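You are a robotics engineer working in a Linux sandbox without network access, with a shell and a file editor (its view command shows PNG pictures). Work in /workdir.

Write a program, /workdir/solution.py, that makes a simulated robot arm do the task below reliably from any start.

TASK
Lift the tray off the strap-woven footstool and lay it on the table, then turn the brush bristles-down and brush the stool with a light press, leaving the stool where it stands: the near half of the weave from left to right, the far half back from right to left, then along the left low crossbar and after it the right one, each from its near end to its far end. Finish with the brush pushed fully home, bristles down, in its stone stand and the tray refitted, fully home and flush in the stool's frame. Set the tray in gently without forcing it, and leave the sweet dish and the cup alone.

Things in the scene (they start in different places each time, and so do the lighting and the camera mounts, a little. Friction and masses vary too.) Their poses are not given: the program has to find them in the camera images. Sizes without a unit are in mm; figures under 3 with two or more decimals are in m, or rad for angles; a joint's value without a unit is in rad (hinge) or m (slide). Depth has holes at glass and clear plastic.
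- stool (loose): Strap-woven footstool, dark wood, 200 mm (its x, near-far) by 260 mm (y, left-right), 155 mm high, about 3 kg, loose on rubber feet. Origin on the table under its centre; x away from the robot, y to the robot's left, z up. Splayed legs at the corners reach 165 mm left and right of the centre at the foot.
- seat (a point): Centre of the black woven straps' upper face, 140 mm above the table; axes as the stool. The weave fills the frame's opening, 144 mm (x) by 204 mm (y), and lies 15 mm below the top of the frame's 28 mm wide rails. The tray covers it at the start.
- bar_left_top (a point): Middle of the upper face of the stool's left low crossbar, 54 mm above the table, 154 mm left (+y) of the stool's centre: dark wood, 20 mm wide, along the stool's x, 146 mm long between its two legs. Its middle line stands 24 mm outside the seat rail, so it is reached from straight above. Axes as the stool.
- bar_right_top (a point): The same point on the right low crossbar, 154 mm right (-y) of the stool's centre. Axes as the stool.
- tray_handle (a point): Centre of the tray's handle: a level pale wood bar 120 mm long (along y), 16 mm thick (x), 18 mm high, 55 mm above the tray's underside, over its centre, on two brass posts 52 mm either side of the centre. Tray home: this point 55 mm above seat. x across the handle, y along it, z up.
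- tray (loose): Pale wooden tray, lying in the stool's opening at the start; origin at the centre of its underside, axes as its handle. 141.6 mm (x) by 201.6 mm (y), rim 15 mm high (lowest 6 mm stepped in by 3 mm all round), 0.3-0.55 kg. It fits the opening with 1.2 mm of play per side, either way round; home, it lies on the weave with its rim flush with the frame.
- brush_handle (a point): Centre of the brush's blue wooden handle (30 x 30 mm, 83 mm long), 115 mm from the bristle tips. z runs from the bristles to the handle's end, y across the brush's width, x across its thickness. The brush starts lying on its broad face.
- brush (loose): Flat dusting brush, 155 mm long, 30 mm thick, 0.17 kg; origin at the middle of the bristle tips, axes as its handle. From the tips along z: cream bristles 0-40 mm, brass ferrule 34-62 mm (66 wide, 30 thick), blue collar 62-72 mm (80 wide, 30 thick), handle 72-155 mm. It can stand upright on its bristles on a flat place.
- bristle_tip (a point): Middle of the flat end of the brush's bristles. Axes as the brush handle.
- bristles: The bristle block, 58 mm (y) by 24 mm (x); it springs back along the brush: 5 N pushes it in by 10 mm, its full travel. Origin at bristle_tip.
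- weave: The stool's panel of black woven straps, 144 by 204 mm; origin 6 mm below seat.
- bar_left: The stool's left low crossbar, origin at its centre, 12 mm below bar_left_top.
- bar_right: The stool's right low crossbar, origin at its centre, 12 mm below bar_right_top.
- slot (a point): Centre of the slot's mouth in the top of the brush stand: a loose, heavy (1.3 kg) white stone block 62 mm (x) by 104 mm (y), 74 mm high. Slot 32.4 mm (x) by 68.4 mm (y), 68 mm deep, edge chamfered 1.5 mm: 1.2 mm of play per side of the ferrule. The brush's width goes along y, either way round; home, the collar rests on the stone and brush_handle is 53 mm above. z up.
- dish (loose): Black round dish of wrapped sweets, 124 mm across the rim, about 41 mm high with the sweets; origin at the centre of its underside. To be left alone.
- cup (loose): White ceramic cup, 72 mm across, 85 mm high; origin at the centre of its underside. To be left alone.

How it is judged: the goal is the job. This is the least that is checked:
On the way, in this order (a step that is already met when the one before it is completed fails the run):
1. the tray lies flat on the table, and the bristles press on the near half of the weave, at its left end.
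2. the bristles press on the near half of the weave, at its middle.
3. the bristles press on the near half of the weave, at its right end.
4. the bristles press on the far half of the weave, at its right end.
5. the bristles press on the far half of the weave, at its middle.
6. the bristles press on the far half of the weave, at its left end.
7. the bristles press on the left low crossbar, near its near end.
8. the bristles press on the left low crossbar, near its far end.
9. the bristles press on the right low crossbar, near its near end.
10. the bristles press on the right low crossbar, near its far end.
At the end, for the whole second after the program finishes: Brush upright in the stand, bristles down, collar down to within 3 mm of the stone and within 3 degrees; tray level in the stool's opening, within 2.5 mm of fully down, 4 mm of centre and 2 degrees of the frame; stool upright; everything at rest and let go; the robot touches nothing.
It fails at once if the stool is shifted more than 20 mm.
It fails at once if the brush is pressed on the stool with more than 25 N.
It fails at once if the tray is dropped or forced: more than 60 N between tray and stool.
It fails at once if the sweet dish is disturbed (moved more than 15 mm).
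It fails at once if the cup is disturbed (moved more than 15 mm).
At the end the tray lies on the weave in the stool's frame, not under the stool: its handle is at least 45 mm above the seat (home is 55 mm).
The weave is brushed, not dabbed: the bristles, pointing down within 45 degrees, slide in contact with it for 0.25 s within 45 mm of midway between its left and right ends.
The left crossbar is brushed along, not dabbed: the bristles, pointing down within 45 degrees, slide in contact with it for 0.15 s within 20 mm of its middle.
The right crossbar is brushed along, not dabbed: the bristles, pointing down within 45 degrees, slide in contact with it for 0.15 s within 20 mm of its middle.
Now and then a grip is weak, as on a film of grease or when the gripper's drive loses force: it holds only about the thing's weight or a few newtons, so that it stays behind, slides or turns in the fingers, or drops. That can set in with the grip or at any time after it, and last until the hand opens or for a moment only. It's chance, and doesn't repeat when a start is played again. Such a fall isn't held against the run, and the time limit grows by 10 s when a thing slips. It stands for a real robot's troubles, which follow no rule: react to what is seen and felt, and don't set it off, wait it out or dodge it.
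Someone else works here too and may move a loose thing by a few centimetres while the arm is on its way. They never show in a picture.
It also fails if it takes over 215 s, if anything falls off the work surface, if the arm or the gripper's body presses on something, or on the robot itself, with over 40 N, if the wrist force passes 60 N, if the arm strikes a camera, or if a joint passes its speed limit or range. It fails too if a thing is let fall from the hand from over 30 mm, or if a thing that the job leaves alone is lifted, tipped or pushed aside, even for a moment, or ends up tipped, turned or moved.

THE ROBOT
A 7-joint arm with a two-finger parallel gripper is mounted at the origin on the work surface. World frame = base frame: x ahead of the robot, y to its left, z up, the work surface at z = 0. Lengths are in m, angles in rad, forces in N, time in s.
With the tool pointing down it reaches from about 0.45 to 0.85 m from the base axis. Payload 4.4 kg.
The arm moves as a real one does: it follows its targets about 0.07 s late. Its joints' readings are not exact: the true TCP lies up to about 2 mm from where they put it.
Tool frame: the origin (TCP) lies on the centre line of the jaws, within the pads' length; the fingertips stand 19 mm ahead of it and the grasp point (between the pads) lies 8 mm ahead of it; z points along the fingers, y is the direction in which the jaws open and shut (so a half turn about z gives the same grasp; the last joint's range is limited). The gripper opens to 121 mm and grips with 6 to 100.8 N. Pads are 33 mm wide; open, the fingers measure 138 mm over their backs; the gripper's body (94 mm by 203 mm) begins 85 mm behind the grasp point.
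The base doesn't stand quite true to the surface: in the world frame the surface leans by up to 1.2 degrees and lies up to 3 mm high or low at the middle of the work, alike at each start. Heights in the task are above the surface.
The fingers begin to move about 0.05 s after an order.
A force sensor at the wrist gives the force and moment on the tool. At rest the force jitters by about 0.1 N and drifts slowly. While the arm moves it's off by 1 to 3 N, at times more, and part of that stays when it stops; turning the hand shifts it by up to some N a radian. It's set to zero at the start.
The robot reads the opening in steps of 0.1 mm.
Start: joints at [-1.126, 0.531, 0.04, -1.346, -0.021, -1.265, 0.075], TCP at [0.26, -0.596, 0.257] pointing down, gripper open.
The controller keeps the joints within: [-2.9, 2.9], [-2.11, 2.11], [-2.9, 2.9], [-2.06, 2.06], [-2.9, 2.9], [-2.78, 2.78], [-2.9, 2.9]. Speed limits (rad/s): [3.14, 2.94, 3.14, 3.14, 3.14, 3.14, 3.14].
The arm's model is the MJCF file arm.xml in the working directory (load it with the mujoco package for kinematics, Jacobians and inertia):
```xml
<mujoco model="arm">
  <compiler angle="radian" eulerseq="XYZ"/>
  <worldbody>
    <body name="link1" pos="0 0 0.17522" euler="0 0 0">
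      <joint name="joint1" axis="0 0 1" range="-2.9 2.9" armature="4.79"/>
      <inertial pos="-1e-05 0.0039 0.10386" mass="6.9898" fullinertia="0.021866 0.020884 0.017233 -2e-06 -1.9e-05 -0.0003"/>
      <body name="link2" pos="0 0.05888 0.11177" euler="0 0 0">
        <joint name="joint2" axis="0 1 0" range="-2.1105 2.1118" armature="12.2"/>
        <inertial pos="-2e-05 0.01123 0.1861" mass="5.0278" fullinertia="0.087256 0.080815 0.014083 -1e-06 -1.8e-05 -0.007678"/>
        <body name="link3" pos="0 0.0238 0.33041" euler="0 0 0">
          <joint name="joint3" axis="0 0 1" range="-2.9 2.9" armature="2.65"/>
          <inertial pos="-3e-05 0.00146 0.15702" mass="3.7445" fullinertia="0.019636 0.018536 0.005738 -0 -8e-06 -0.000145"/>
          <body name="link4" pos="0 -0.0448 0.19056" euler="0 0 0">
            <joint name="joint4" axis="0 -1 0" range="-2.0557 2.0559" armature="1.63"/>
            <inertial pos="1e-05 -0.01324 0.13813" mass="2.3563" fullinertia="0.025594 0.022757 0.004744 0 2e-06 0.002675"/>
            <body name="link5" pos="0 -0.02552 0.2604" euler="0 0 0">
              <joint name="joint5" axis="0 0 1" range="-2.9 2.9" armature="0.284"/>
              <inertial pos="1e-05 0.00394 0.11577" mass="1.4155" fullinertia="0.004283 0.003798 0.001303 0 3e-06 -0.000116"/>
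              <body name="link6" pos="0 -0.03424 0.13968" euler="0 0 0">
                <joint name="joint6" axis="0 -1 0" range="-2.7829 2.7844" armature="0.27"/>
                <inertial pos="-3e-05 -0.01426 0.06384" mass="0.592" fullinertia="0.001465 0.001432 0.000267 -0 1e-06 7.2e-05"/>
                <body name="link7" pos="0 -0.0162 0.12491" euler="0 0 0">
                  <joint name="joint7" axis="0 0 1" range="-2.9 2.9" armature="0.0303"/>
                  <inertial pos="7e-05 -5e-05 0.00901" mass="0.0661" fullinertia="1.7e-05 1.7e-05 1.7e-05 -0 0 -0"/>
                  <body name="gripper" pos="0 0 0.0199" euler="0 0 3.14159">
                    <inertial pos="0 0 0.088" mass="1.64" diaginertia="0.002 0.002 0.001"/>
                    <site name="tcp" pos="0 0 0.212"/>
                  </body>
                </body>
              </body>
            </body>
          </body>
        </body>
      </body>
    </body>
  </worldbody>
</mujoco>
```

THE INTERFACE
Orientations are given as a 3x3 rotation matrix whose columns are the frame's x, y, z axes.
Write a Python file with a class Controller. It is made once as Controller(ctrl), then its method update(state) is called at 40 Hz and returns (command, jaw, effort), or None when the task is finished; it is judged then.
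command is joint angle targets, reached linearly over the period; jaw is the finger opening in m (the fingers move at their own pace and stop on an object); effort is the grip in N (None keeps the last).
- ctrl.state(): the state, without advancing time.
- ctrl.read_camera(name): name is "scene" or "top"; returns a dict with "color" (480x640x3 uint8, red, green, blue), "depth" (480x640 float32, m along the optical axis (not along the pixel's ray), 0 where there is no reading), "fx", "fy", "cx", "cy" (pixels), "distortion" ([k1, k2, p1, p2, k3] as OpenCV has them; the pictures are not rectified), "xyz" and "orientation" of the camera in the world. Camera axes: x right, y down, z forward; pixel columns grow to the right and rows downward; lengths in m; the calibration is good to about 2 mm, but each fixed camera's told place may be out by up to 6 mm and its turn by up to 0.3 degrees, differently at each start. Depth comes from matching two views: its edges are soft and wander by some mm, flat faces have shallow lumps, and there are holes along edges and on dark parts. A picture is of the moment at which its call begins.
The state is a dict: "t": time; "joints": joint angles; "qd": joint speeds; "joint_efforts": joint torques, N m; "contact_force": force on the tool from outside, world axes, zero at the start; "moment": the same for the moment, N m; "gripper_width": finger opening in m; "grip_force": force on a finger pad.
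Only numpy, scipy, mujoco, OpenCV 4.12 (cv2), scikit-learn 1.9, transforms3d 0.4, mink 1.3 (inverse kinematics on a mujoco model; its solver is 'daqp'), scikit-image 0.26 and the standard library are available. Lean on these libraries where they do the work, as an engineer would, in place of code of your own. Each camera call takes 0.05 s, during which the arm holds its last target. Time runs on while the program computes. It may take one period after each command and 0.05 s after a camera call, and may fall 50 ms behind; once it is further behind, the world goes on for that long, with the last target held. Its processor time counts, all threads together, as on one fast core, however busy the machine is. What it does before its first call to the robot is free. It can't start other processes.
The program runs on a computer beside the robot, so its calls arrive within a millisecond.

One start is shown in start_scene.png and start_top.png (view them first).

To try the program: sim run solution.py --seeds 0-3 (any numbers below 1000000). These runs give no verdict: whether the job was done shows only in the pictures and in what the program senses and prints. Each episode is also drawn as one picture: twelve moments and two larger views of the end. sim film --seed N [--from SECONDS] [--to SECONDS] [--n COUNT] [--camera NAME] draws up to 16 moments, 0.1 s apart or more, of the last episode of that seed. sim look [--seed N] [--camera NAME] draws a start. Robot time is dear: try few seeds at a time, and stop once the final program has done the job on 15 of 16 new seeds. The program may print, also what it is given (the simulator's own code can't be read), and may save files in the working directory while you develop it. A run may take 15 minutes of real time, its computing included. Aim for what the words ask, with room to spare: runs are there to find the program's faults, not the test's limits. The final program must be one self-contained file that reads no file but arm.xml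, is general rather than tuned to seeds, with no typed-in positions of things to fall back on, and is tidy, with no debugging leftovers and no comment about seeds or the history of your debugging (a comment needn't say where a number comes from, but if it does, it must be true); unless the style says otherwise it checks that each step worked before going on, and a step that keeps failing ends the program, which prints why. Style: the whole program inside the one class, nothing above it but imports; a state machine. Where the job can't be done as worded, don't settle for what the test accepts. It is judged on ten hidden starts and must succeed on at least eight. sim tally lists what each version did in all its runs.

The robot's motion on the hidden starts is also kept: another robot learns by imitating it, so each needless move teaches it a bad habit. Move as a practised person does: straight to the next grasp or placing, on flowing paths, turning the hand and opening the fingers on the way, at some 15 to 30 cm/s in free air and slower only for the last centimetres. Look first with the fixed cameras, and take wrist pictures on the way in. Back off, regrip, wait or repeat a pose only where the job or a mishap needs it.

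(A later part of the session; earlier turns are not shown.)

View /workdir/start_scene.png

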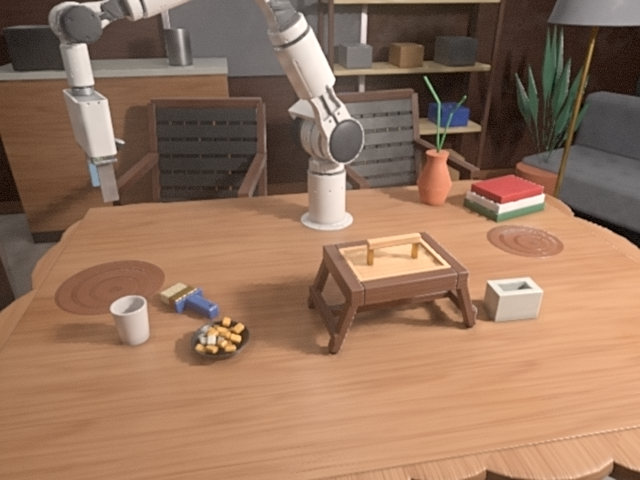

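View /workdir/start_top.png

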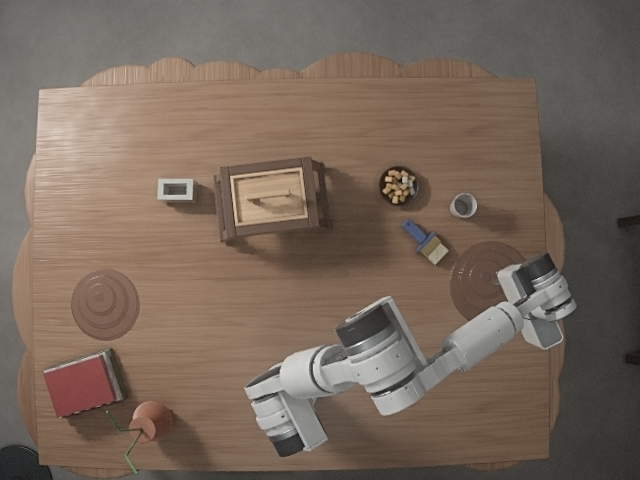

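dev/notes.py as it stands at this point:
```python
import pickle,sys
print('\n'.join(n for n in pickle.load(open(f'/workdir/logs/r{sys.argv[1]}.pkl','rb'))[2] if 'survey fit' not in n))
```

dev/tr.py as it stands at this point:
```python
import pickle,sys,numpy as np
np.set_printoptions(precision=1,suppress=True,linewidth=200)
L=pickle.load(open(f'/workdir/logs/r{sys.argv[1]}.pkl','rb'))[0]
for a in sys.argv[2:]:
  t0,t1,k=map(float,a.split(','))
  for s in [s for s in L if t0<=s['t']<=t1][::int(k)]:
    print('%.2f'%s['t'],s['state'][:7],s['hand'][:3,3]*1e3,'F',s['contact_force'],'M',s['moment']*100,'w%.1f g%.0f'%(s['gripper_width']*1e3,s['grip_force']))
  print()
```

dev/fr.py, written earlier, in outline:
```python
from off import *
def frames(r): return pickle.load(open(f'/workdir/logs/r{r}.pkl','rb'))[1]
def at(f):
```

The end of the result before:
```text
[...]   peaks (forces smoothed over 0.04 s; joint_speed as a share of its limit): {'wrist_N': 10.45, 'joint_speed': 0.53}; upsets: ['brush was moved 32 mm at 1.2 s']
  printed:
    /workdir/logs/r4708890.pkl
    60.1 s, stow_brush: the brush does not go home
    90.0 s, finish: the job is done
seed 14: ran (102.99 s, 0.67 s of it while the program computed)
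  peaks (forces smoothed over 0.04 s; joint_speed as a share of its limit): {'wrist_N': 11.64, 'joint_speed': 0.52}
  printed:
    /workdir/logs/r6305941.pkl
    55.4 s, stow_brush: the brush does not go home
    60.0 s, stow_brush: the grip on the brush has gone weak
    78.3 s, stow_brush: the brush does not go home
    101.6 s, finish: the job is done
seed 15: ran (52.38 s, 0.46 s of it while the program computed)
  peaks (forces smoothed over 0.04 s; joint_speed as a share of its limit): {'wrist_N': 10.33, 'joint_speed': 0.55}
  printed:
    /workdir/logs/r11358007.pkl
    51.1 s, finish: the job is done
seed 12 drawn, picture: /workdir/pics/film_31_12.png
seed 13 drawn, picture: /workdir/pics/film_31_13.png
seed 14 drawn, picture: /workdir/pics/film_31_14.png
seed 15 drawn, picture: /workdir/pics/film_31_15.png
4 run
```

```bash
cd /workdir/dev && for n in 12 13 14 15; do echo "#### $n"; python notes.py $n | awk '/stand_brush CLOSED/||f{f=1;print}' | grep -v twists | head -60; done
```

```text
#### 12
18.39 stand_brush CLOSED w=29.8 shift [0. 0. 0.]
18.82 ===== sweep
21.39 sweep fit hand d=[-0.  -0.3 -0.9] a=0.0 q=0.84
21.47 sweep fit brush d=[-0.2 -1.5 -2.1] a=0.0 q=0.81
21.47 sweep fit brush d=[ 0.   0.  -2.1] a=1.9 q=0.76
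      grip [  1.5   0.  129.1] tilt 180.0
21.54 sweep fit stool d=[ 0.3 -2.  -0. ] a=0.3 q=0.72
21.57 sweep fit stool d=[-0.9  0.8 -0. ] a=0.4 q=0.79
27.87 sweep fit hand d=[-0.  -0.1 -1. ] a=0.0 q=0.76
27.94 sweep fit brush d=[0.1 0.4 0.3] a=0.0 q=0.77
27.94 sweep fit brush d=[0.1 0.5 0.3] a=0.1 q=0.77
      grip [  1.3   0.  129. ] tilt 180.0
28.02 sweep fit stool d=[ 0.3 -2.2 -0. ] a=0.3 q=0.72
28.04 sweep fit stool d=[-1.  1. -0.] a=0.4 q=0.77
32.92 sweep fit hand d=[-0.1 -0.9 -1.2] a=0.0 q=0.67
32.99 sweep fit brush d=[0.3 1.7 0.5] a=0.0 q=0.78
32.99 sweep fit brush d=[0.4 2.5 0.4] a=0.7 q=0.79
      grip [  0.7   0.  128.8] tilt 180.0
33.07 sweep fit stool d=[ 0.4 -2.1 -0. ] a=0.2 q=0.72
33.09 sweep fit stool d=[-1.   0.9 -0. ] a=0.4 q=0.78
36.22 ===== stow_brush
38.14 stow_brush fit hand d=[-5.4  1.9 -2.2] a=0.0 q=0.92
38.22 stow_brush fit brush d=[-0.7  0.  -0. ] a=0.0 q=0.86
38.22 stow_brush fit brush d=[ 0.1 -0.   0.2] a=0.6 q=0.86
      grip [  0.7   0.  128.8] tilt 180.0
38.29 stow_brush fit stand d=[-1.2 -0.   0. ] a=1.1 q=0.81
38.32 stow_brush fit stand d=[ 0.7 -0.1 -0. ] a=1.2 q=0.86
40.22 stow_brush LOWER True off floor [ 0.1 -0.2 25.4]
45.27 stow_brush PROBED [-0.6 -5.2  0. ]
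46.79 stow_brush LOWER True off floor [ 0.1 -0.1 -2.3]
47.39 ===== take_tray
49.37 take_tray fit hand d=[1.5 0.1 2.5] a=0.0 q=0.73
49.47 take_tray fit tray d=[ 0.6 -1.   0. ] a=0.3 q=0.77
49.49 take_tray fit tray d=[0.8 0.4 0. ] a=0.1 q=0.86
49.52 take_tray fit stand d=[-0.6 -5.1  0. ] a=0.8 q=0.86
49.54 take_tray fit stand d=[ 0.7 -0.1  0. ] a=0.9 q=0.89
49.54 take_tray fit brush d=[-0.3  0.2 -1.5] a=1.0 q=0.88
50.94 take_tray CLOSED w=15.7 shift [0. 0. 0.]
51.44 ===== fit_tray
53.29 fit_tray fit hand d=[ 0.1  0.3 -0.2] a=0.0 q=0.78
53.37 fit_tray fit tray d=[-0.1 -0.4 -0.8] a=0.0 q=0.74
53.37 fit_tray fit tray d=[-0.1 -0.4 -0.8] a=0.0 q=0.75
53.42 fit_tray fit tray d=[-3.7  1.2 -1.4] a=0.3 q=0.76
      grip [-0.4 -0.  57.8] tilt 180.0
53.44 fit_tray fit stool d=[ 0.1 -2.1 -0. ] a=0.4 q=0.74
53.47 fit_tray fit stool d=[-0.9  0.7 -0. ] a=0.4 q=0.84
55.14 fit_tray LOWER True off floor [0.  0.2 0.1]
55.42 ===== finish
56.29 finish fit hand d=[ 0.   0.1 -0.6] a=0.0 q=0.75
56.39 finish fit stool d=[ 0.6 -2.2 -0. ] a=0.6 q=0.73
56.42 finish fit stool d=[-1.2  0.7 -0. ] a=0.4 q=0.80
56.42 finish fit tray d=[0.3 1.7 0. ] a=0.1 q=0.81
56.42 finish fit tray d=[-0.3  0.2  0.3] a=0.4 q=0.80
56.47 finish fit stand d=[-0.9 -0.   0. ] a=0.6 q=0.84
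56.49 finish fit stand d=[ 0.5 -0.7  0. ] a=0.6 q=0.87
56.49 finish fit brush d=[-0.3  0.1 -1.6] a=1.1 q=0.89
#### 13
20.98 stand_brush CLOSED w=29.8 shift [0. 0. 0.]
21.41 ===== sweep
24.01 sweep fit hand d=[ 0.1  0.9 -1.7] a=0.0 q=0.75
24.08 sweep fit brush d=[-0.1 -1.1 -2.7] a=0.0 q=0.68
24.08 sweep fit brush d=[-0.  -0.1 -2.4] a=1.0 q=0.68
      grip [ -1.1  -0.  129.7] tilt 180.0
24.16 sweep fit stool d=[ 0.2 -0.6 -0. ] a=0.1 q=0.79
24.18 sweep fit stool d=[-0.3 -0.1 -0. ] a=0.1 q=0.80
30.48 sweep fit hand d=[ 0.1  0.8 -2.2] a=0.0 q=0.74
30.56 sweep fit brush d=[0.  0.2 0.6] a=0.0 q=0.67
30.56 sweep fit brush d=[0.2 1.5 0.6] a=1.2 q=0.65
      grip [ -1.   -0.  129.4] tilt 180.0
30.63 sweep fit stool d=[ 0.1 -0.8 -0. ] a=0.1 q=0.80
30.66 sweep fit stool d=[-0.3 -0.  -0. ] a=0.1 q=0.80
35.53 sweep fit hand d=[-0.1 -0.7 -1.2] a=0.0 q=0.63
35.61 sweep fit brush d=[ 0.1  1.1 -0.6] a=0.0 q=0.72
35.61 sweep fit brush d=[ 0.4  3.4 -0.4] a=1.9 q=0.76
      grip [ -0.7  -0.  129.5] tilt 180.0
35.68 sweep fit stool d=[ 0.2 -0.4 -0. ] a=0.1 q=0.80
35.71 sweep fit stool d=[-0.3  0.  -0. ] a=0.1 q=0.81
38.86 ===== stow_brush
40.61 stow_brush fit hand d=[-5.6  0.5 -3.2] a=0.0 q=0.90
40.68 stow_brush fit brush d=[ 0.3 -0.   1.2] a=0.0 q=0.87
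40.68 stow_brush fit brush d=[ 1.  -0.   1.2] a=0.4 q=0.87
      grip [ -0.6  -0.  129.5] tilt 180.0
40.76 stow_brush fit stand d=[-1.3 -0.6 -0. ] a=0.6 q=0.86
40.78 stow_brush fit stand d=[-0.1  0.2 -0. ] a=0.1 q=0.88
42.68 stow_brush LOWER True off floor [ 0.1  0.2 25. ]
48.26 stow_brush PROBED [ 6.5 -0.6 -0. ]
48.58 stow_brush LOWER True off floor [ 0.5 -0.1 24.8]
54.68 stow_brush PROBED [-3.6 -3.  -0. ]
54.98 stow_brush LOWER True off floor [ 0.4 -0.3 25. ]
60.06 stow_brush PROBED [6.4 3.8 0. ]
60.06 ===== recover
60.86 recover fit hand d=[0.  0.1 0.4] a=0.0 q=0.91
60.93 recover fit brush d=[ 0.9 -0.   0.6] a=0.0 q=0.89
60.93 recover fit brush d=[ 2.  -0.1  0.8] a=1.0 q=0.90
      grip [ -0.6  -0.  129.4] tilt 180.0
60.98 ===== stand_brush
62.12 stand_brush fit hand d=[ 0.2  0.5 -0.4] a=0.0 q=0.91
62.20 stand_brush fit brush d=[ 0.2 -0.   0.2] a=0.0 q=0.87
62.20 stand_brush fit brush d=[ 1.6 -0.1  0.2] a=0.9 q=0.86
      grip [ -0.6  -0.  129.4] tilt 180.0
63.38 stand_brush fit hand d=[ 0.7 -0.2  0.2] a=0.0 q=0.89
63.45 stand_brush fit brush d=[ 1.2  0.4 -0. ] a=0.4 q=0.88
63.98 stand_brush CLOSED w=29.8 shift [0. 0. 0.]
64.40 ===== stow_brush
65.47 stow_brush fit hand d=[-0.8 -0.2 -0.1] a=0.0 q=0.90
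65.55 stow_brush fit brush d=[-0.   0.  -1.2] a=0.0 q=0.89
65.55 stow_brush fit brush d=[-0.2  0.  -1.2] a=0.2 q=0.89
      grip [ -0.   -0.  128.2] tilt 180.0
65.62 stow_brush fit stand d=[ 2.8  1.7 -0. ] a=0.8 q=0.84
65.65 stow_brush fit stand d=[ 1.1  0.3 -0. ] a=0.6 q=0.87
67.55 stow_brush LOWER True off floor [ 0.2  0.2 26.1]
73.22 stow_brush PROBED [-1.9 -1.5 -0. ]
73.53 stow_brush LOWER True off floor [ 0.3 -0.2 26. ]
78.83 stow_brush PROBED [6.4 3.8 0. ]
80.33 stow_brush LOWER True off floor [ 0.1  0.1 -1.8]
80.92 ===== take_tray
82.97 take_tray fit hand d=[2.9 0.5 4.2] a=0.0 q=0.84
#### 14
18.28 stand_brush CLOSED w=29.8 shift [0. 0. 0.]
18.71 ===== sweep
21.18 sweep fit hand d=[-0.1  0.5 -0.9] a=0.0 q=0.84
21.26 sweep fit brush d=[-0.1  0.5 -3.4] a=0.0 q=0.81
21.26 sweep fit brush d=[ 0.1 -0.4 -3.4] a=0.8 q=0.81
      grip [ -0.5   0.  130.4] tilt 180.0
21.33 sweep fit stool d=[ 0.4 -0.2 -0. ] a=0.3 q=0.79
21.36 sweep fit stool d=[ 0.1  0.  -0. ] a=0.1 q=0.81
27.23 sweep fit hand d=[-0.1  0.7 -1.2] a=0.0 q=0.82
27.31 sweep fit brush d=[ 0.1 -0.4  0.6] a=0.0 q=0.76
27.31 sweep fit brush d=[ 0.1 -0.7  0.6] a=0.3 q=0.77
      grip [ -0.3   0.  130.1] tilt 180.0
27.38 sweep fit stool d=[ 0.4 -0.4 -0. ] a=0.3 q=0.80
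27.41 sweep fit stool d=[ 0.1 -0.  -0. ] a=0.1 q=0.81
32.31 sweep fit hand d=[-0.1  0.4 -0.6] a=0.0 q=0.73
32.38 sweep fit brush d=[ 0.  -0.1 -0.3] a=0.0 q=0.82
32.38 sweep fit brush d=[ 0.  -0.3 -0.3] a=0.1 q=0.81
      grip [ -0.2   0.  130.2] tilt 180.0
32.46 sweep fit stool d=[ 0.5 -0.1 -0. ] a=0.2 q=0.80
32.48 sweep fit stool d=[ 0.3  0.  -0. ] a=0.1 q=0.82
35.61 ===== stow_brush
38.08 stow_brush fit hand d=[-2.9  2.2 -2.2] a=0.0 q=0.87
38.16 stow_brush fit brush d=[ 0.4 -0.   1.7] a=0.0 q=0.82
38.16 stow_brush fit brush d=[-1.3 -0.   1.4] a=1.2 q=0.83
      grip [ -0.2   0.  130.1] tilt 180.0
38.23 stow_brush fit stand d=[-0.2  0.1  0. ] a=0.0 q=0.88
38.26 stow_brush fit stand d=[ 0.3 -0.2 -0. ] a=0.0 q=0.90
39.71 stow_brush LOWER True off floor [ 0.1  0.  24.7]
45.21 stow_brush PROBED [-3.6 -5.4 -0. ]
45.51 stow_brush LOWER True off floor [ 0.1  0.2 24.9]
50.53 stow_brush PROBED [-4.8 -5.3 -0. ]
50.83 stow_brush LOWER True off floor [ 0.1  0.2 24.8]
55.41 stow_brush PROBED [-1.4 -0.4 -0. ]
55.41 ===== recover
56.21 recover fit hand d=[-0.   0.2 -0.6] a=0.0 q=0.85
56.28 recover fit brush d=[ 0.3 -0.   1.4] a=0.0 q=0.85
56.28 recover fit brush d=[-1.3 -0.   1.1] a=1.1 q=0.85
      grip [ -0.2   0.  130. ] tilt 180.0
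56.33 ===== stand_brush
57.41 stand_brush fit hand d=[ 0.5 -0.6  1.9] a=0.0 q=0.81
57.48 stand_brush fit brush d=[0.6 0.  0.6] a=0.0 q=0.82
57.48 stand_brush fit brush d=[-0.7 -0.   0.3] a=1.2 q=0.83
      grip [ -0.2   0.  130. ] tilt 180.0
58.76 stand_brush fit hand d=[-0.2  0.2  0.4] a=0.0 q=0.83
58.83 stand_brush fit brush d=[ 0.7  0.  -0. ] a=0.8 q=0.81
59.36 stand_brush CLOSED w=29.8 shift [0. 0. 0.]
59.78 ===== stow_brush
60.86 stow_brush fit hand d=[-0.4  0.8 -1.9] a=0.0 q=0.87
60.93 stow_brush fit brush d=[ 0.1  0.  -4.1] a=0.0 q=0.85
60.93 stow_brush fit brush d=[-0.3  0.  -4.2] a=0.3 q=0.84
      grip [1.000e-01 0.000e+00 1.311e+02] tilt 180.0
61.01 stow_brush fit stand d=[ 1.6 -0.9 -0. ] a=0.3 q=0.90
61.03 stow_brush fit stand d=[ 0.3 -0.2 -0. ] a=0.0 q=0.92
62.98 stow_brush LOWER True off floor [ 0.1  0.  25.2]
68.13 stow_brush PROBED [-3.3  0.2 -0. ]
68.43 stow_brush LOWER True off floor [ 0.2  0.1 25.4]
73.08 stow_brush PROBED [-4.9 -0.5 -0. ]
73.41 stow_brush LOWER True off floor [ 0.2  0.  25.3]
78.30 stow_brush PROBED [ 3.3 -0.2  0. ]
78.30 ===== recover
#### 15
18.11 stand_brush CLOSED w=29.8 shift [0. 0. 0.]
18.53 ===== sweep
21.01 sweep fit hand d=[ 0.1  0.5 -0.9] a=0.0 q=0.85
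21.08 sweep fit brush d=[ 0.3  1.2 -0. ] a=0.0 q=0.77
21.08 sweep fit brush d=[ 0.8  3.2 -0. ] a=2.3 q=0.82
      grip [ -1.2   0.  127. ] tilt 180.0
21.16 sweep fit stool d=[ 0.  -1.3 -0. ] a=0.1 q=0.87
21.18 sweep fit stool d=[-0.2  0.4 -0. ] a=0.1 q=0.88
27.48 sweep fit hand d=[ 0.1  0.5 -0.6] a=0.0 q=0.74
27.56 sweep fit brush d=[0.2 0.8 0.5] a=0.0 q=0.75
27.56 sweep fit brush d=[0.4 1.8 0.4] a=1.7 q=0.85
      grip [ -1.6   0.  126.8] tilt 180.0
27.63 sweep fit stool d=[ 0.1 -1.3 -0. ] a=0.2 q=0.88
27.66 sweep fit stool d=[-0.3  0.4 -0. ] a=0.1 q=0.89
32.53 sweep fit hand d=[-0.1 -0.5 -1.1] a=0.0 q=0.79
32.61 sweep fit brush d=[0.1 0.4 0. ] a=0.0 q=0.81
32.61 sweep fit brush d=[0.1 0.4 0. ] a=0.0 q=0.82
      grip [ -1.7   0.  126.8] tilt 180.0
32.68 sweep fit stool d=[ 0.1 -1.3 -0. ] a=0.2 q=0.88
32.71 sweep fit stool d=[-0.3  0.4 -0. ] a=0.2 q=0.89
35.86 ===== stow_brush
38.31 stow_brush fit hand d=[-0.1  1.6 -0.1] a=0.0 q=0.87
38.38 stow_brush fit brush d=[ 0.4  0.1 -0. ] a=0.0 q=0.84
38.38 stow_brush fit brush d=[ 1.3  0.4 -0.1] a=0.8 q=0.83
      grip [ -1.6   0.  126.8] tilt 180.0
38.46 stow_brush fit stand d=[ 0.3 -0.5 -0. ] a=0.3 q=0.86
38.48 stow_brush fit stand d=[-0.3  0.3 -0. ] a=0.1 q=0.89
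41.03 stow_brush LOWER True off floor [ 0.2 -0.   0.1]
41.63 ===== take_tray
43.83 take_tray fit hand d=[-0.2 -1.3  0.1] a=0.0 q=0.67
43.93 take_tray fit tray d=[ 0.5 -0.5  0. ] a=0.2 q=0.74
43.96 take_tray fit tray d=[-0.1  0.2  0. ] a=0.4 q=0.84
43.98 take_tray fit stand d=[-0.  -0.3 -0. ] a=0.4 q=0.86
44.01 take_tray fit stand d=[-0.5  0.6 -0. ] a=0.2 q=0.92
44.01 take_tray fit brush d=[-0.   0.6 -0.2] a=0.8 q=0.77
45.61 take_tray CLOSED w=15.7 shift [ 1.  -0.2 -0. ]
46.08 ===== fit_tray
47.93 fit_tray fit hand d=[-0.  -0.1 -0.3] a=0.0 q=0.74
48.01 fit_tray fit tray d=[-0.  -0.   0.3] a=0.0 q=0.77
48.01 fit_tray fit tray d=[-0.  -0.   0.2] a=0.1 q=0.77
48.06 fit_tray fit tray d=[-2.6  0.9 -0.8] a=0.5 q=0.79
      grip [-0.2 -0.  55.8] tilt 180.0
48.08 fit_tray fit stool d=[ 0.2 -1.4 -0. ] a=0.2 q=0.87
48.11 fit_tray fit stool d=[-0.4  0.5 -0. ] a=0.0 q=0.91
49.71 fit_tray LOWER True off floor [0.  0.  1.5]
49.98 ===== finish
50.86 finish fit hand d=[ 0.   0.1 -1.2] a=0.0 q=0.89
50.96 finish fit stool d=[ 0.1 -0.8 -0. ] a=0.4 q=0.90
50.98 finish fit stool d=[-0.5  0.4 -0. ] a=0.2 q=0.93
50.98 finish fit tray d=[0.2 1.  0.1] a=0.0 q=0.81
50.98 finish fit tray d=[0.4 0.4 0.4] a=0.3 q=0.80
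51.03 finish fit stand d=[ 0.  -0.2 -0. ] a=0.4 q=0.89
51.06 finish fit stand d=[-0.2  0.4 -0. ] a=0.3 q=0.95
51.06 finish fit brush d=[0.1 0.4 0.5] a=0.8 q=0.80
```

```bash
cd /workdir/dev && python tr.py 12 39.0,46.9,4; for n in 0 1 2 4 5; do python notes.py $n | grep "stow_brush \(LOWER\|PROBED\|fit hand\)"; done
```

```bash
cd /workdir/dev && cat > o17.py <<'E'
from fr import *
ims=[]
for r in sys.argv[1:]:
    f=[f for f in frames(r) if f['n']=='scene' and f['state']=='stow_brush'][0]
    V=at(f);view=run(V.look());run(V.check_grip(view));run(V.follow(view,'stand'))
    print(r,'cam',view.pose[:3,3]*1e3,'stand',V.pose['stand'][:3,3]*1e3,yw(V.pose['stand']).round(1),'sight in stand',V.sight_line(V.pose['stand'])@V.pose['stand'][:3,:3]*100)
    im=ov(V,view,['hand','brush','stand']);cv2.putText(im,r,(5,20),0,.6,(255,255,255),2);ims.append(im)
sheet(ims,4,'dev/a.png')
E
OMP_NUM_THREADS=1 python o17.py 12 13 14 15 0 2 5 6
```

View /workdir/dev/a.png

```text
39.02 stow_br [ 621.  -312.2  210.3] F [ 0.4 -1.6 -1.4] M [ 4.8 -5.8  0.1] w29.8 g85
39.12 stow_br [ 620.7 -312.   204.9] F [-0.2 -0.1 -2. ] M [ 4.8 -3.2 -0.9] w29.8 g85
39.22 stow_br [ 620.6 -311.9  199.8] F [ 0.2 -0.5 -1.3] M [ 3.9 -3.9 -0.5] w29.8 g85
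39.32 stow_br [ 620.5 -311.9  195. ] F [ 0.2 -1.1 -1.2] M [ 5.2 -3.9 -0. ] w29.8 g85
39.42 stow_br [ 620.5 -311.9  190.3] F [-0.1 -0.4 -1.2] M [ 4.2 -3.1 -0.3] w29.8 g85
39.52 stow_br [ 620.5 -311.9  185.5] F [-0.   0.5 -1.8] M [ 2.9 -4.4 -0.2] w29.8 g85
39.62 stow_br [ 620.5 -311.9  180.7] F [ 0.2 -0.5 -1.4] M [ 3.1 -2.7 -1.5] w29.8 g85
39.72 stow_br [ 620.5 -311.9  176. ] F [-0.5 -0.7 -0.9] M [ 1.5 -2.9 -0. ] w29.8 g85
39.82 stow_br [ 620.3 -311.9  172.1] F [ 0.4 -0.6 -1.9] M [ 3.1 -3.5  0.8] w29.8 g85
39.92 stow_br [ 620.4 -311.9  170.3] F [-0.1 -0.1 -1.9] M [ 3.7 -3.   0. ] w29.8 g85
40.02 stow_br [ 620.6 -312.   169.1] F [ 0.2 -0.  -2. ] M [ 4.  -3.4  0.2] w29.8 g85
40.12 stow_br [ 620.6 -312.   167.5] F [-0.5 -0.  -1.6] M [ 5.  -5.5  0.8] w29.8 g85
40.22 stow_br [ 620.6 -312.1  166.2] F [-1.6  1.4 13.4] M [68.5 17.3  2.7] w29.8 g85
40.32 stow_br [ 620.7 -312.2  166.4] F [-0.7  0.2  3. ] M [25.4  2.5  1.8] w29.8 g85
40.42 stow_br [ 620.4 -312.   166.7] F [-0.5 -0.2 -2. ] M [ 3.4 -3.3  0.9] w29.8 g85
40.52 stow_br [ 620.3 -311.9  167.2] F [-0.3 -0.7 -1.6] M [ 4.5 -4.5  0.3] w29.8 g85
40.62 stow_br [ 620.4 -312.   167.6] F [-0.4 -0.5 -1.5] M [ 5.  -4.6  1.5] w29.8 g85
40.72 stow_br [ 620.6 -312.1  168.1] F [-0.4 -0.1 -1.8] M [ 5.5 -2.2  0.6] w29.8 g85
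40.82 stow_br [ 621.8 -312.3  168.7] F [-0.3 -0.1 -1.6] M [ 1.4 -4.   1.1] w29.8 g85
40.92 stow_br [ 622.7 -312.3  168.5] F [-1.7  0.4 -1.1] M [ 1.3 39.3  5.4] w29.8 g85
41.02 stow_br [ 623.2 -312.4  168.1] F [-2.5  0.4 -1.3] M [ 2.2 71.8  7.3] w29.8 g85
41.12 stow_br [ 624.5 -312.5  168. ] F [-3.  -0.2 -1.3] M [ 3.7 87.9  1.2] w29.8 g85
41.22 stow_br [ 625.1 -312.3  167.9] F [-1.1 -0.5 -1.1] M [-2.  47.3 -0.3] w29.8 g85
41.32 stow_br [ 624.4 -311.8  167.6] F [-0.1  0.1 -1.2] M [ 2.1 -8.2 -1.2] w29.8 g85
41.42 stow_br [ 621.8 -311.   168. ] F [-0.4  0.3 -1.4] M [ 6.6 -0.9  0.1] w29.8 g85
41.52 stow_br [ 620.1 -311.2  168.6] F [-0.7 -0.6 -1.4] M [ 2.7 -0.4  0.8] w29.8 g85
41.62 stow_br [ 620.  -311.6  168.7] F [-0.4 -0.2 -1.6] M [ 2.3 -5.2  1.4] w29.8 g85
41.72 stow_br [ 619.8 -311.7  168.6] F [-0.1 -0.4 -1. ] M [ 2.7 -6.7  0.3] w29.8 g85
41.82 stow_br [ 618.5 -311.8  167.9] F [-0.4 -0.1 -2. ] M [ 2.6 -6.1  2.4] w29.8 g85
41.92 stow_br [ 617.1 -311.9  167.8] F [ 0.3 -0.1 -1.7] M [ 2.3 -3.5  1.3] w29.8 g85
42.02 stow_br [ 616.3 -311.9  168.1] F [ 1.1 -0.4 -1.8] M [  2.  -50.3   1. ] w29.8 g85
42.12 stow_br [ 615.8 -311.9  168.4] F [ 2.6 -0.1 -2.5] M [ -3.1 -94.5   1.5] w29.8 g85
42.22 stow_br [ 615.6 -311.9  168.6] F [-0.1 -0.1 -1.7] M [  6.7 -45.    2.5] w29.8 g85
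42.32 stow_br [ 616.7 -312.6  168.7] F [-0.8  0.1 -1.2] M [ 1.5 -1.   2. ] w29.8 g85
42.42 stow_br [ 619.2 -313.   168.2] F [-0.3 -0.3 -1. ] M [  2.3 -11.6   1.1] w29.8 g85
42.52 stow_br [ 619.7 -312.7  167.7] F [-0.8 -0.  -1.5] M [ 5.4 -4.2  1.2] w29.8 g85
42.62 stow_br [ 619.8 -312.4  167.7] F [-0.5 -0.1 -1.5] M [ 6.7 -4.4  1.7] w29.8 g85
42.72 stow_br [ 620.1 -312.5  168.1] F [-0.4 -0.4 -1.4] M [ 6.5 -4.4  0.4] w29.8 g85
42.82 stow_br [ 620.6 -313.   168.5] F [-0.3 -0.5 -1.3] M [ 5.6 -6.   0.9] w29.8 g85
42.92 stow_br [ 620.6 -314.2  168.5] F [-0.2 -0.6 -1.7] M [ 4.2 -3.4 -0.3] w29.8 g85
43.02 stow_br [ 620.4 -315.6  168.3] F [ 0.2 -0.6 -1.7] M [ 2.4 -3.8  1.1] w29.8 g85
43.12 stow_br [ 620.2 -317.   168.2] F [-0.4 -0.6 -1.4] M [ 2.4 -3.   0.2] w29.8 g85
43.22 stow_br [ 620.1 -317.8  168.1] F [ 0.1  2.4 -1.8] M [ 98.7 -19.1  -1.2] w29.8 g85
43.32 stow_br [ 620.  -318.9  168.1] F [-0.1  2.1 -1.1] M [94.6 -8.7 -1.3] w29.8 g85
43.42 stow_br [ 619.9 -320.2  168.1] F [-0.3  1.6 -1. ] M [94.3 -6.2 -1.6] w29.8 g85
43.52 stow_br [ 619.9 -321.5  168.1] F [-0.1  1.9 -1.9] M [94.4 -2.5 -2.2] w29.8 g85
43.62 stow_br [ 619.9 -322.6  168.1] F [-0.3  2.  -1.2] M [85.5 -3.9 -1.2] w29.8 g85
43.72 stow_br [ 619.8 -322.9  168.1] F [ 0.1  2.1 -1.3] M [90.2 -7.  -1.4] w29.8 g85
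43.82 stow_br [ 619.5 -322.3  167.9] F [-0.3 -1.  -1.7] M [-1.9 -1.2 -0.8] w29.8 g85
43.92 stow_br [ 619.3 -320.2  168. ] F [ 0.4 -0.1 -2.6] M [ 7.2 -2.8  0. ] w29.8 g85
44.02 stow_br [ 619.6 -318.9  168.3] F [-0.1 -0.1 -1.6] M [ 5.2 -4.1 -0.2] w29.8 g85
44.12 stow_br [ 619.7 -318.7  168.4] F [-0.2 -0.3 -1.8] M [ 2.4 -2.4  0.1] w29.8 g85
44.22 stow_br [ 619.7 -318.1  168.2] F [ 0.2 -0.7 -2.2] M [-1.1 -2.3 -0.3] w29.8 g85
44.32 stow_br [ 619.8 -316.7  168.1] F [-0.2 -0.6 -2.1] M [ 3.4 -3.6 -0.3] w29.8 g85
44.42 stow_br [ 620.  -315.3  168.2] F [-0.  -0.6 -1.9] M [ 5.5 -4.1  0.2] w29.8 g85
44.52 stow_br [ 620.1 -314.   168.3] F [-0.  -0.3 -1.2] M [ 4.7 -3.7 -0.2] w29.8 g85
44.62 stow_br [ 620.1 -312.8  168.3] F [-0.2 -0.6 -1.2] M [ 4.2 -2.9 -0.2] w29.8 g85
44.72 stow_br [ 620.2 -312.   168.3] F [-0.5 -2.5 -2.1] M [-80.1  11.1   1.3] w29.8 g85
44.82 stow_br [ 620.3 -311.6  168.3] F [-0.2 -1.6 -1.4] M [-41.2  -0.6  -1. ] w29.8 g85
44.92 stow_br [ 620.4 -312.4  168.6] F [-0.2  0.5 -2. ] M [ 7.5 -2.   0.7] w29.8 g85
45.02 stow_br [ 620.5 -315.1  168.6] F [ 0.5 -0.2 -2.3] M [-0.  -2.  -0.4] w29.8 g85
45.12 stow_br [ 620.2 -316.9  168.3] F [ 0.1 -0.3 -1.2] M [-1.6 -2.1 -0.7] w29.8 g85
45.22 stow_br [ 620.  -317.1  168.1] F [ 0.  -0.2 -1.4] M [ 2.8 -2.8 -0. ] w29.8 g85
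45.32 stow_br [ 620.  -317.1  168.1] F [-0.1 -0.1 -1.3] M [ 2.7 -3.7 -0.2] w29.8 g85
45.42 stow_br [ 620.  -317.1  168. ] F [-0.1 -0.2 -1.3] M [ 3.5 -3.4  0.7] w29.8 g85
45.52 stow_br [ 620.4 -317.4  166.9] F [ 0.3 -0.5 -1.3] M [ 3.1 -6.2  0.4] w29.8 g85
45.62 stow_br [ 620.2 -317.4  165. ] F [-0.7  0.  -1.7] M [ 3.4 -3.6  0.4] w29.8 g85
45.72 stow_br [ 620.1 -317.3  163.1] F [-0.5 -0.7 -1.2] M [ 3.8 -3.3 -0. ] w29.8 g85
45.82 stow_br [ 620.2 -317.4  160.4] F [ 0.4 -0.4 -1.7] M [ 4.1 -4.1  0. ] w29.8 g85
45.92 stow_br [ 620.1 -317.2  156.9] F [-0.3 -0.8 -1.5] M [ 6.8 -4.4 -0.5] w29.8 g85
46.02 stow_br [ 620.  -317.2  153.5] F [-0.5  0.3 -2. ] M [ 3.1 -3.1  0.1] w29.8 g85
46.12 stow_br [ 620.  -317.2  150.3] F [ 0.3 -0.7 -1.5] M [ 3.5 -3.7 -1. ] w29.8 g85
46.22 stow_br [ 620.  -317.2  147.1] F [ 0.8 -1.1 -1.9] M [ 5.9 -3.2 -0.8] w29.8 g85
46.32 stow_br [ 619.9 -317.2  144.7] F [-0.  -0.6 -1.4] M [ 5.5 -3.4 -0.1] w29.8 g85
46.42 stow_br [ 620.  -317.2  143.4] F [-0.2 -0.  -1.5] M [ 4.  -3.9  0.6] w29.8 g85
46.52 stow_br [ 620.1 -317.3  142.2] F [-0.1 -0.2 -1.1] M [ 4.3 -4.7  1.2] w29.8 g85
46.62 stow_br [ 620.1 -317.3  140.8] F [-0.9  0.  -0.8] M [ 4.3 -5.   1.4] w29.8 g85
46.72 stow_br [ 620.1 -317.3  139.3] F [-0.5 -0.3 -1.6] M [ 4.8 -3.2 -0.3] w29.8 g85
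46.82 stow_br [ 620.1 -317.4  138.5] F [-1.5  0.9 11. ] M [82.9 33.2  4.1] w29.8 g85

41.88 stow_brush fit hand d=[ 1.3 -0.3 -0.3] a=0.0 q=0.85
43.33 stow_brush LOWER False off floor [ 0.  -0.   4.6]
45.56 stow_brush LOWER True off floor [ 0.  -0.1  6.1]
38.16 stow_brush fit hand d=[-2.6  1.2 -1.4] a=0.0 q=0.80
39.93 stow_brush LOWER False off floor [ 0.   0.  31.8]
44.86 stow_brush PROBED [ 0.3 -0.4 -0. ]
46.06 stow_brush LOWER True off floor [ 0.1 -0.3  1.8]
37.92 stow_brush fit hand d=[-2.3 -0.2 -0.3] a=0.0 q=0.78
40.58 stow_brush LOWER True off floor [ 0.1 -0.1 -0.3]
43.07 stow_brush fit hand d=[-1.   1.5 -2.7] a=0.0 q=0.82
50.87 stow_brush fit hand d=[ 0.6  0.6 -2.4] a=0.0 q=0.82
53.52 stow_brush LOWER True off floor [ 0.   0.1 -0.7]
37.00 stow_brush fit hand d=[-0.6 -0.2 -0.3] a=0.0 q=0.77
39.55 stow_brush LOWER True off floor [-0.  -0.3  0.8]
```

```text
12 cam [1451.  -264.6  647.7] stand [ 621.2 -312.     0. ] -2.3 sight in stand [-78.5  -7.7 -61.5]
13 cam [1410.2 -263.5  643.8] stand [ 616.4 -335.8   -0. ] -2.4 sight in stand [-77.1 -10.3 -62.8]
14 cam [1412.6 -251.6  678.3] stand [612.6 331.3  -0. ] 0.2 sight in stand [-66.5  48.8 -56.5]
15 cam [1418.7 -280.6  643.2] stand [608.  342.3  -0. ] 16.9 sight in stand [-49.3  68.8 -53.2]
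0 cam [1436.3 -291.5  662.7] stand [ 633.  -325.1   -0. ] -14.4 sight in stand [-73.9 -22.3 -63.6]
2 cam [1409.  -265.   660.3] stand [ 636.1 -316.4   -0. ] 6.3 sight in stand [-76.    3.4 -64.9]
5 cam [1448.5 -274.   660.4] stand [ 618.1 -328.     0. ] 16.1 sight in stand [-76.5  16.8 -62.2]
6 cam [1440.6 -264.6  670.7] stand [ 597.5 -336.7    0. ] 13.3 sight in stand [-77.5  11.4 -62.1]
```

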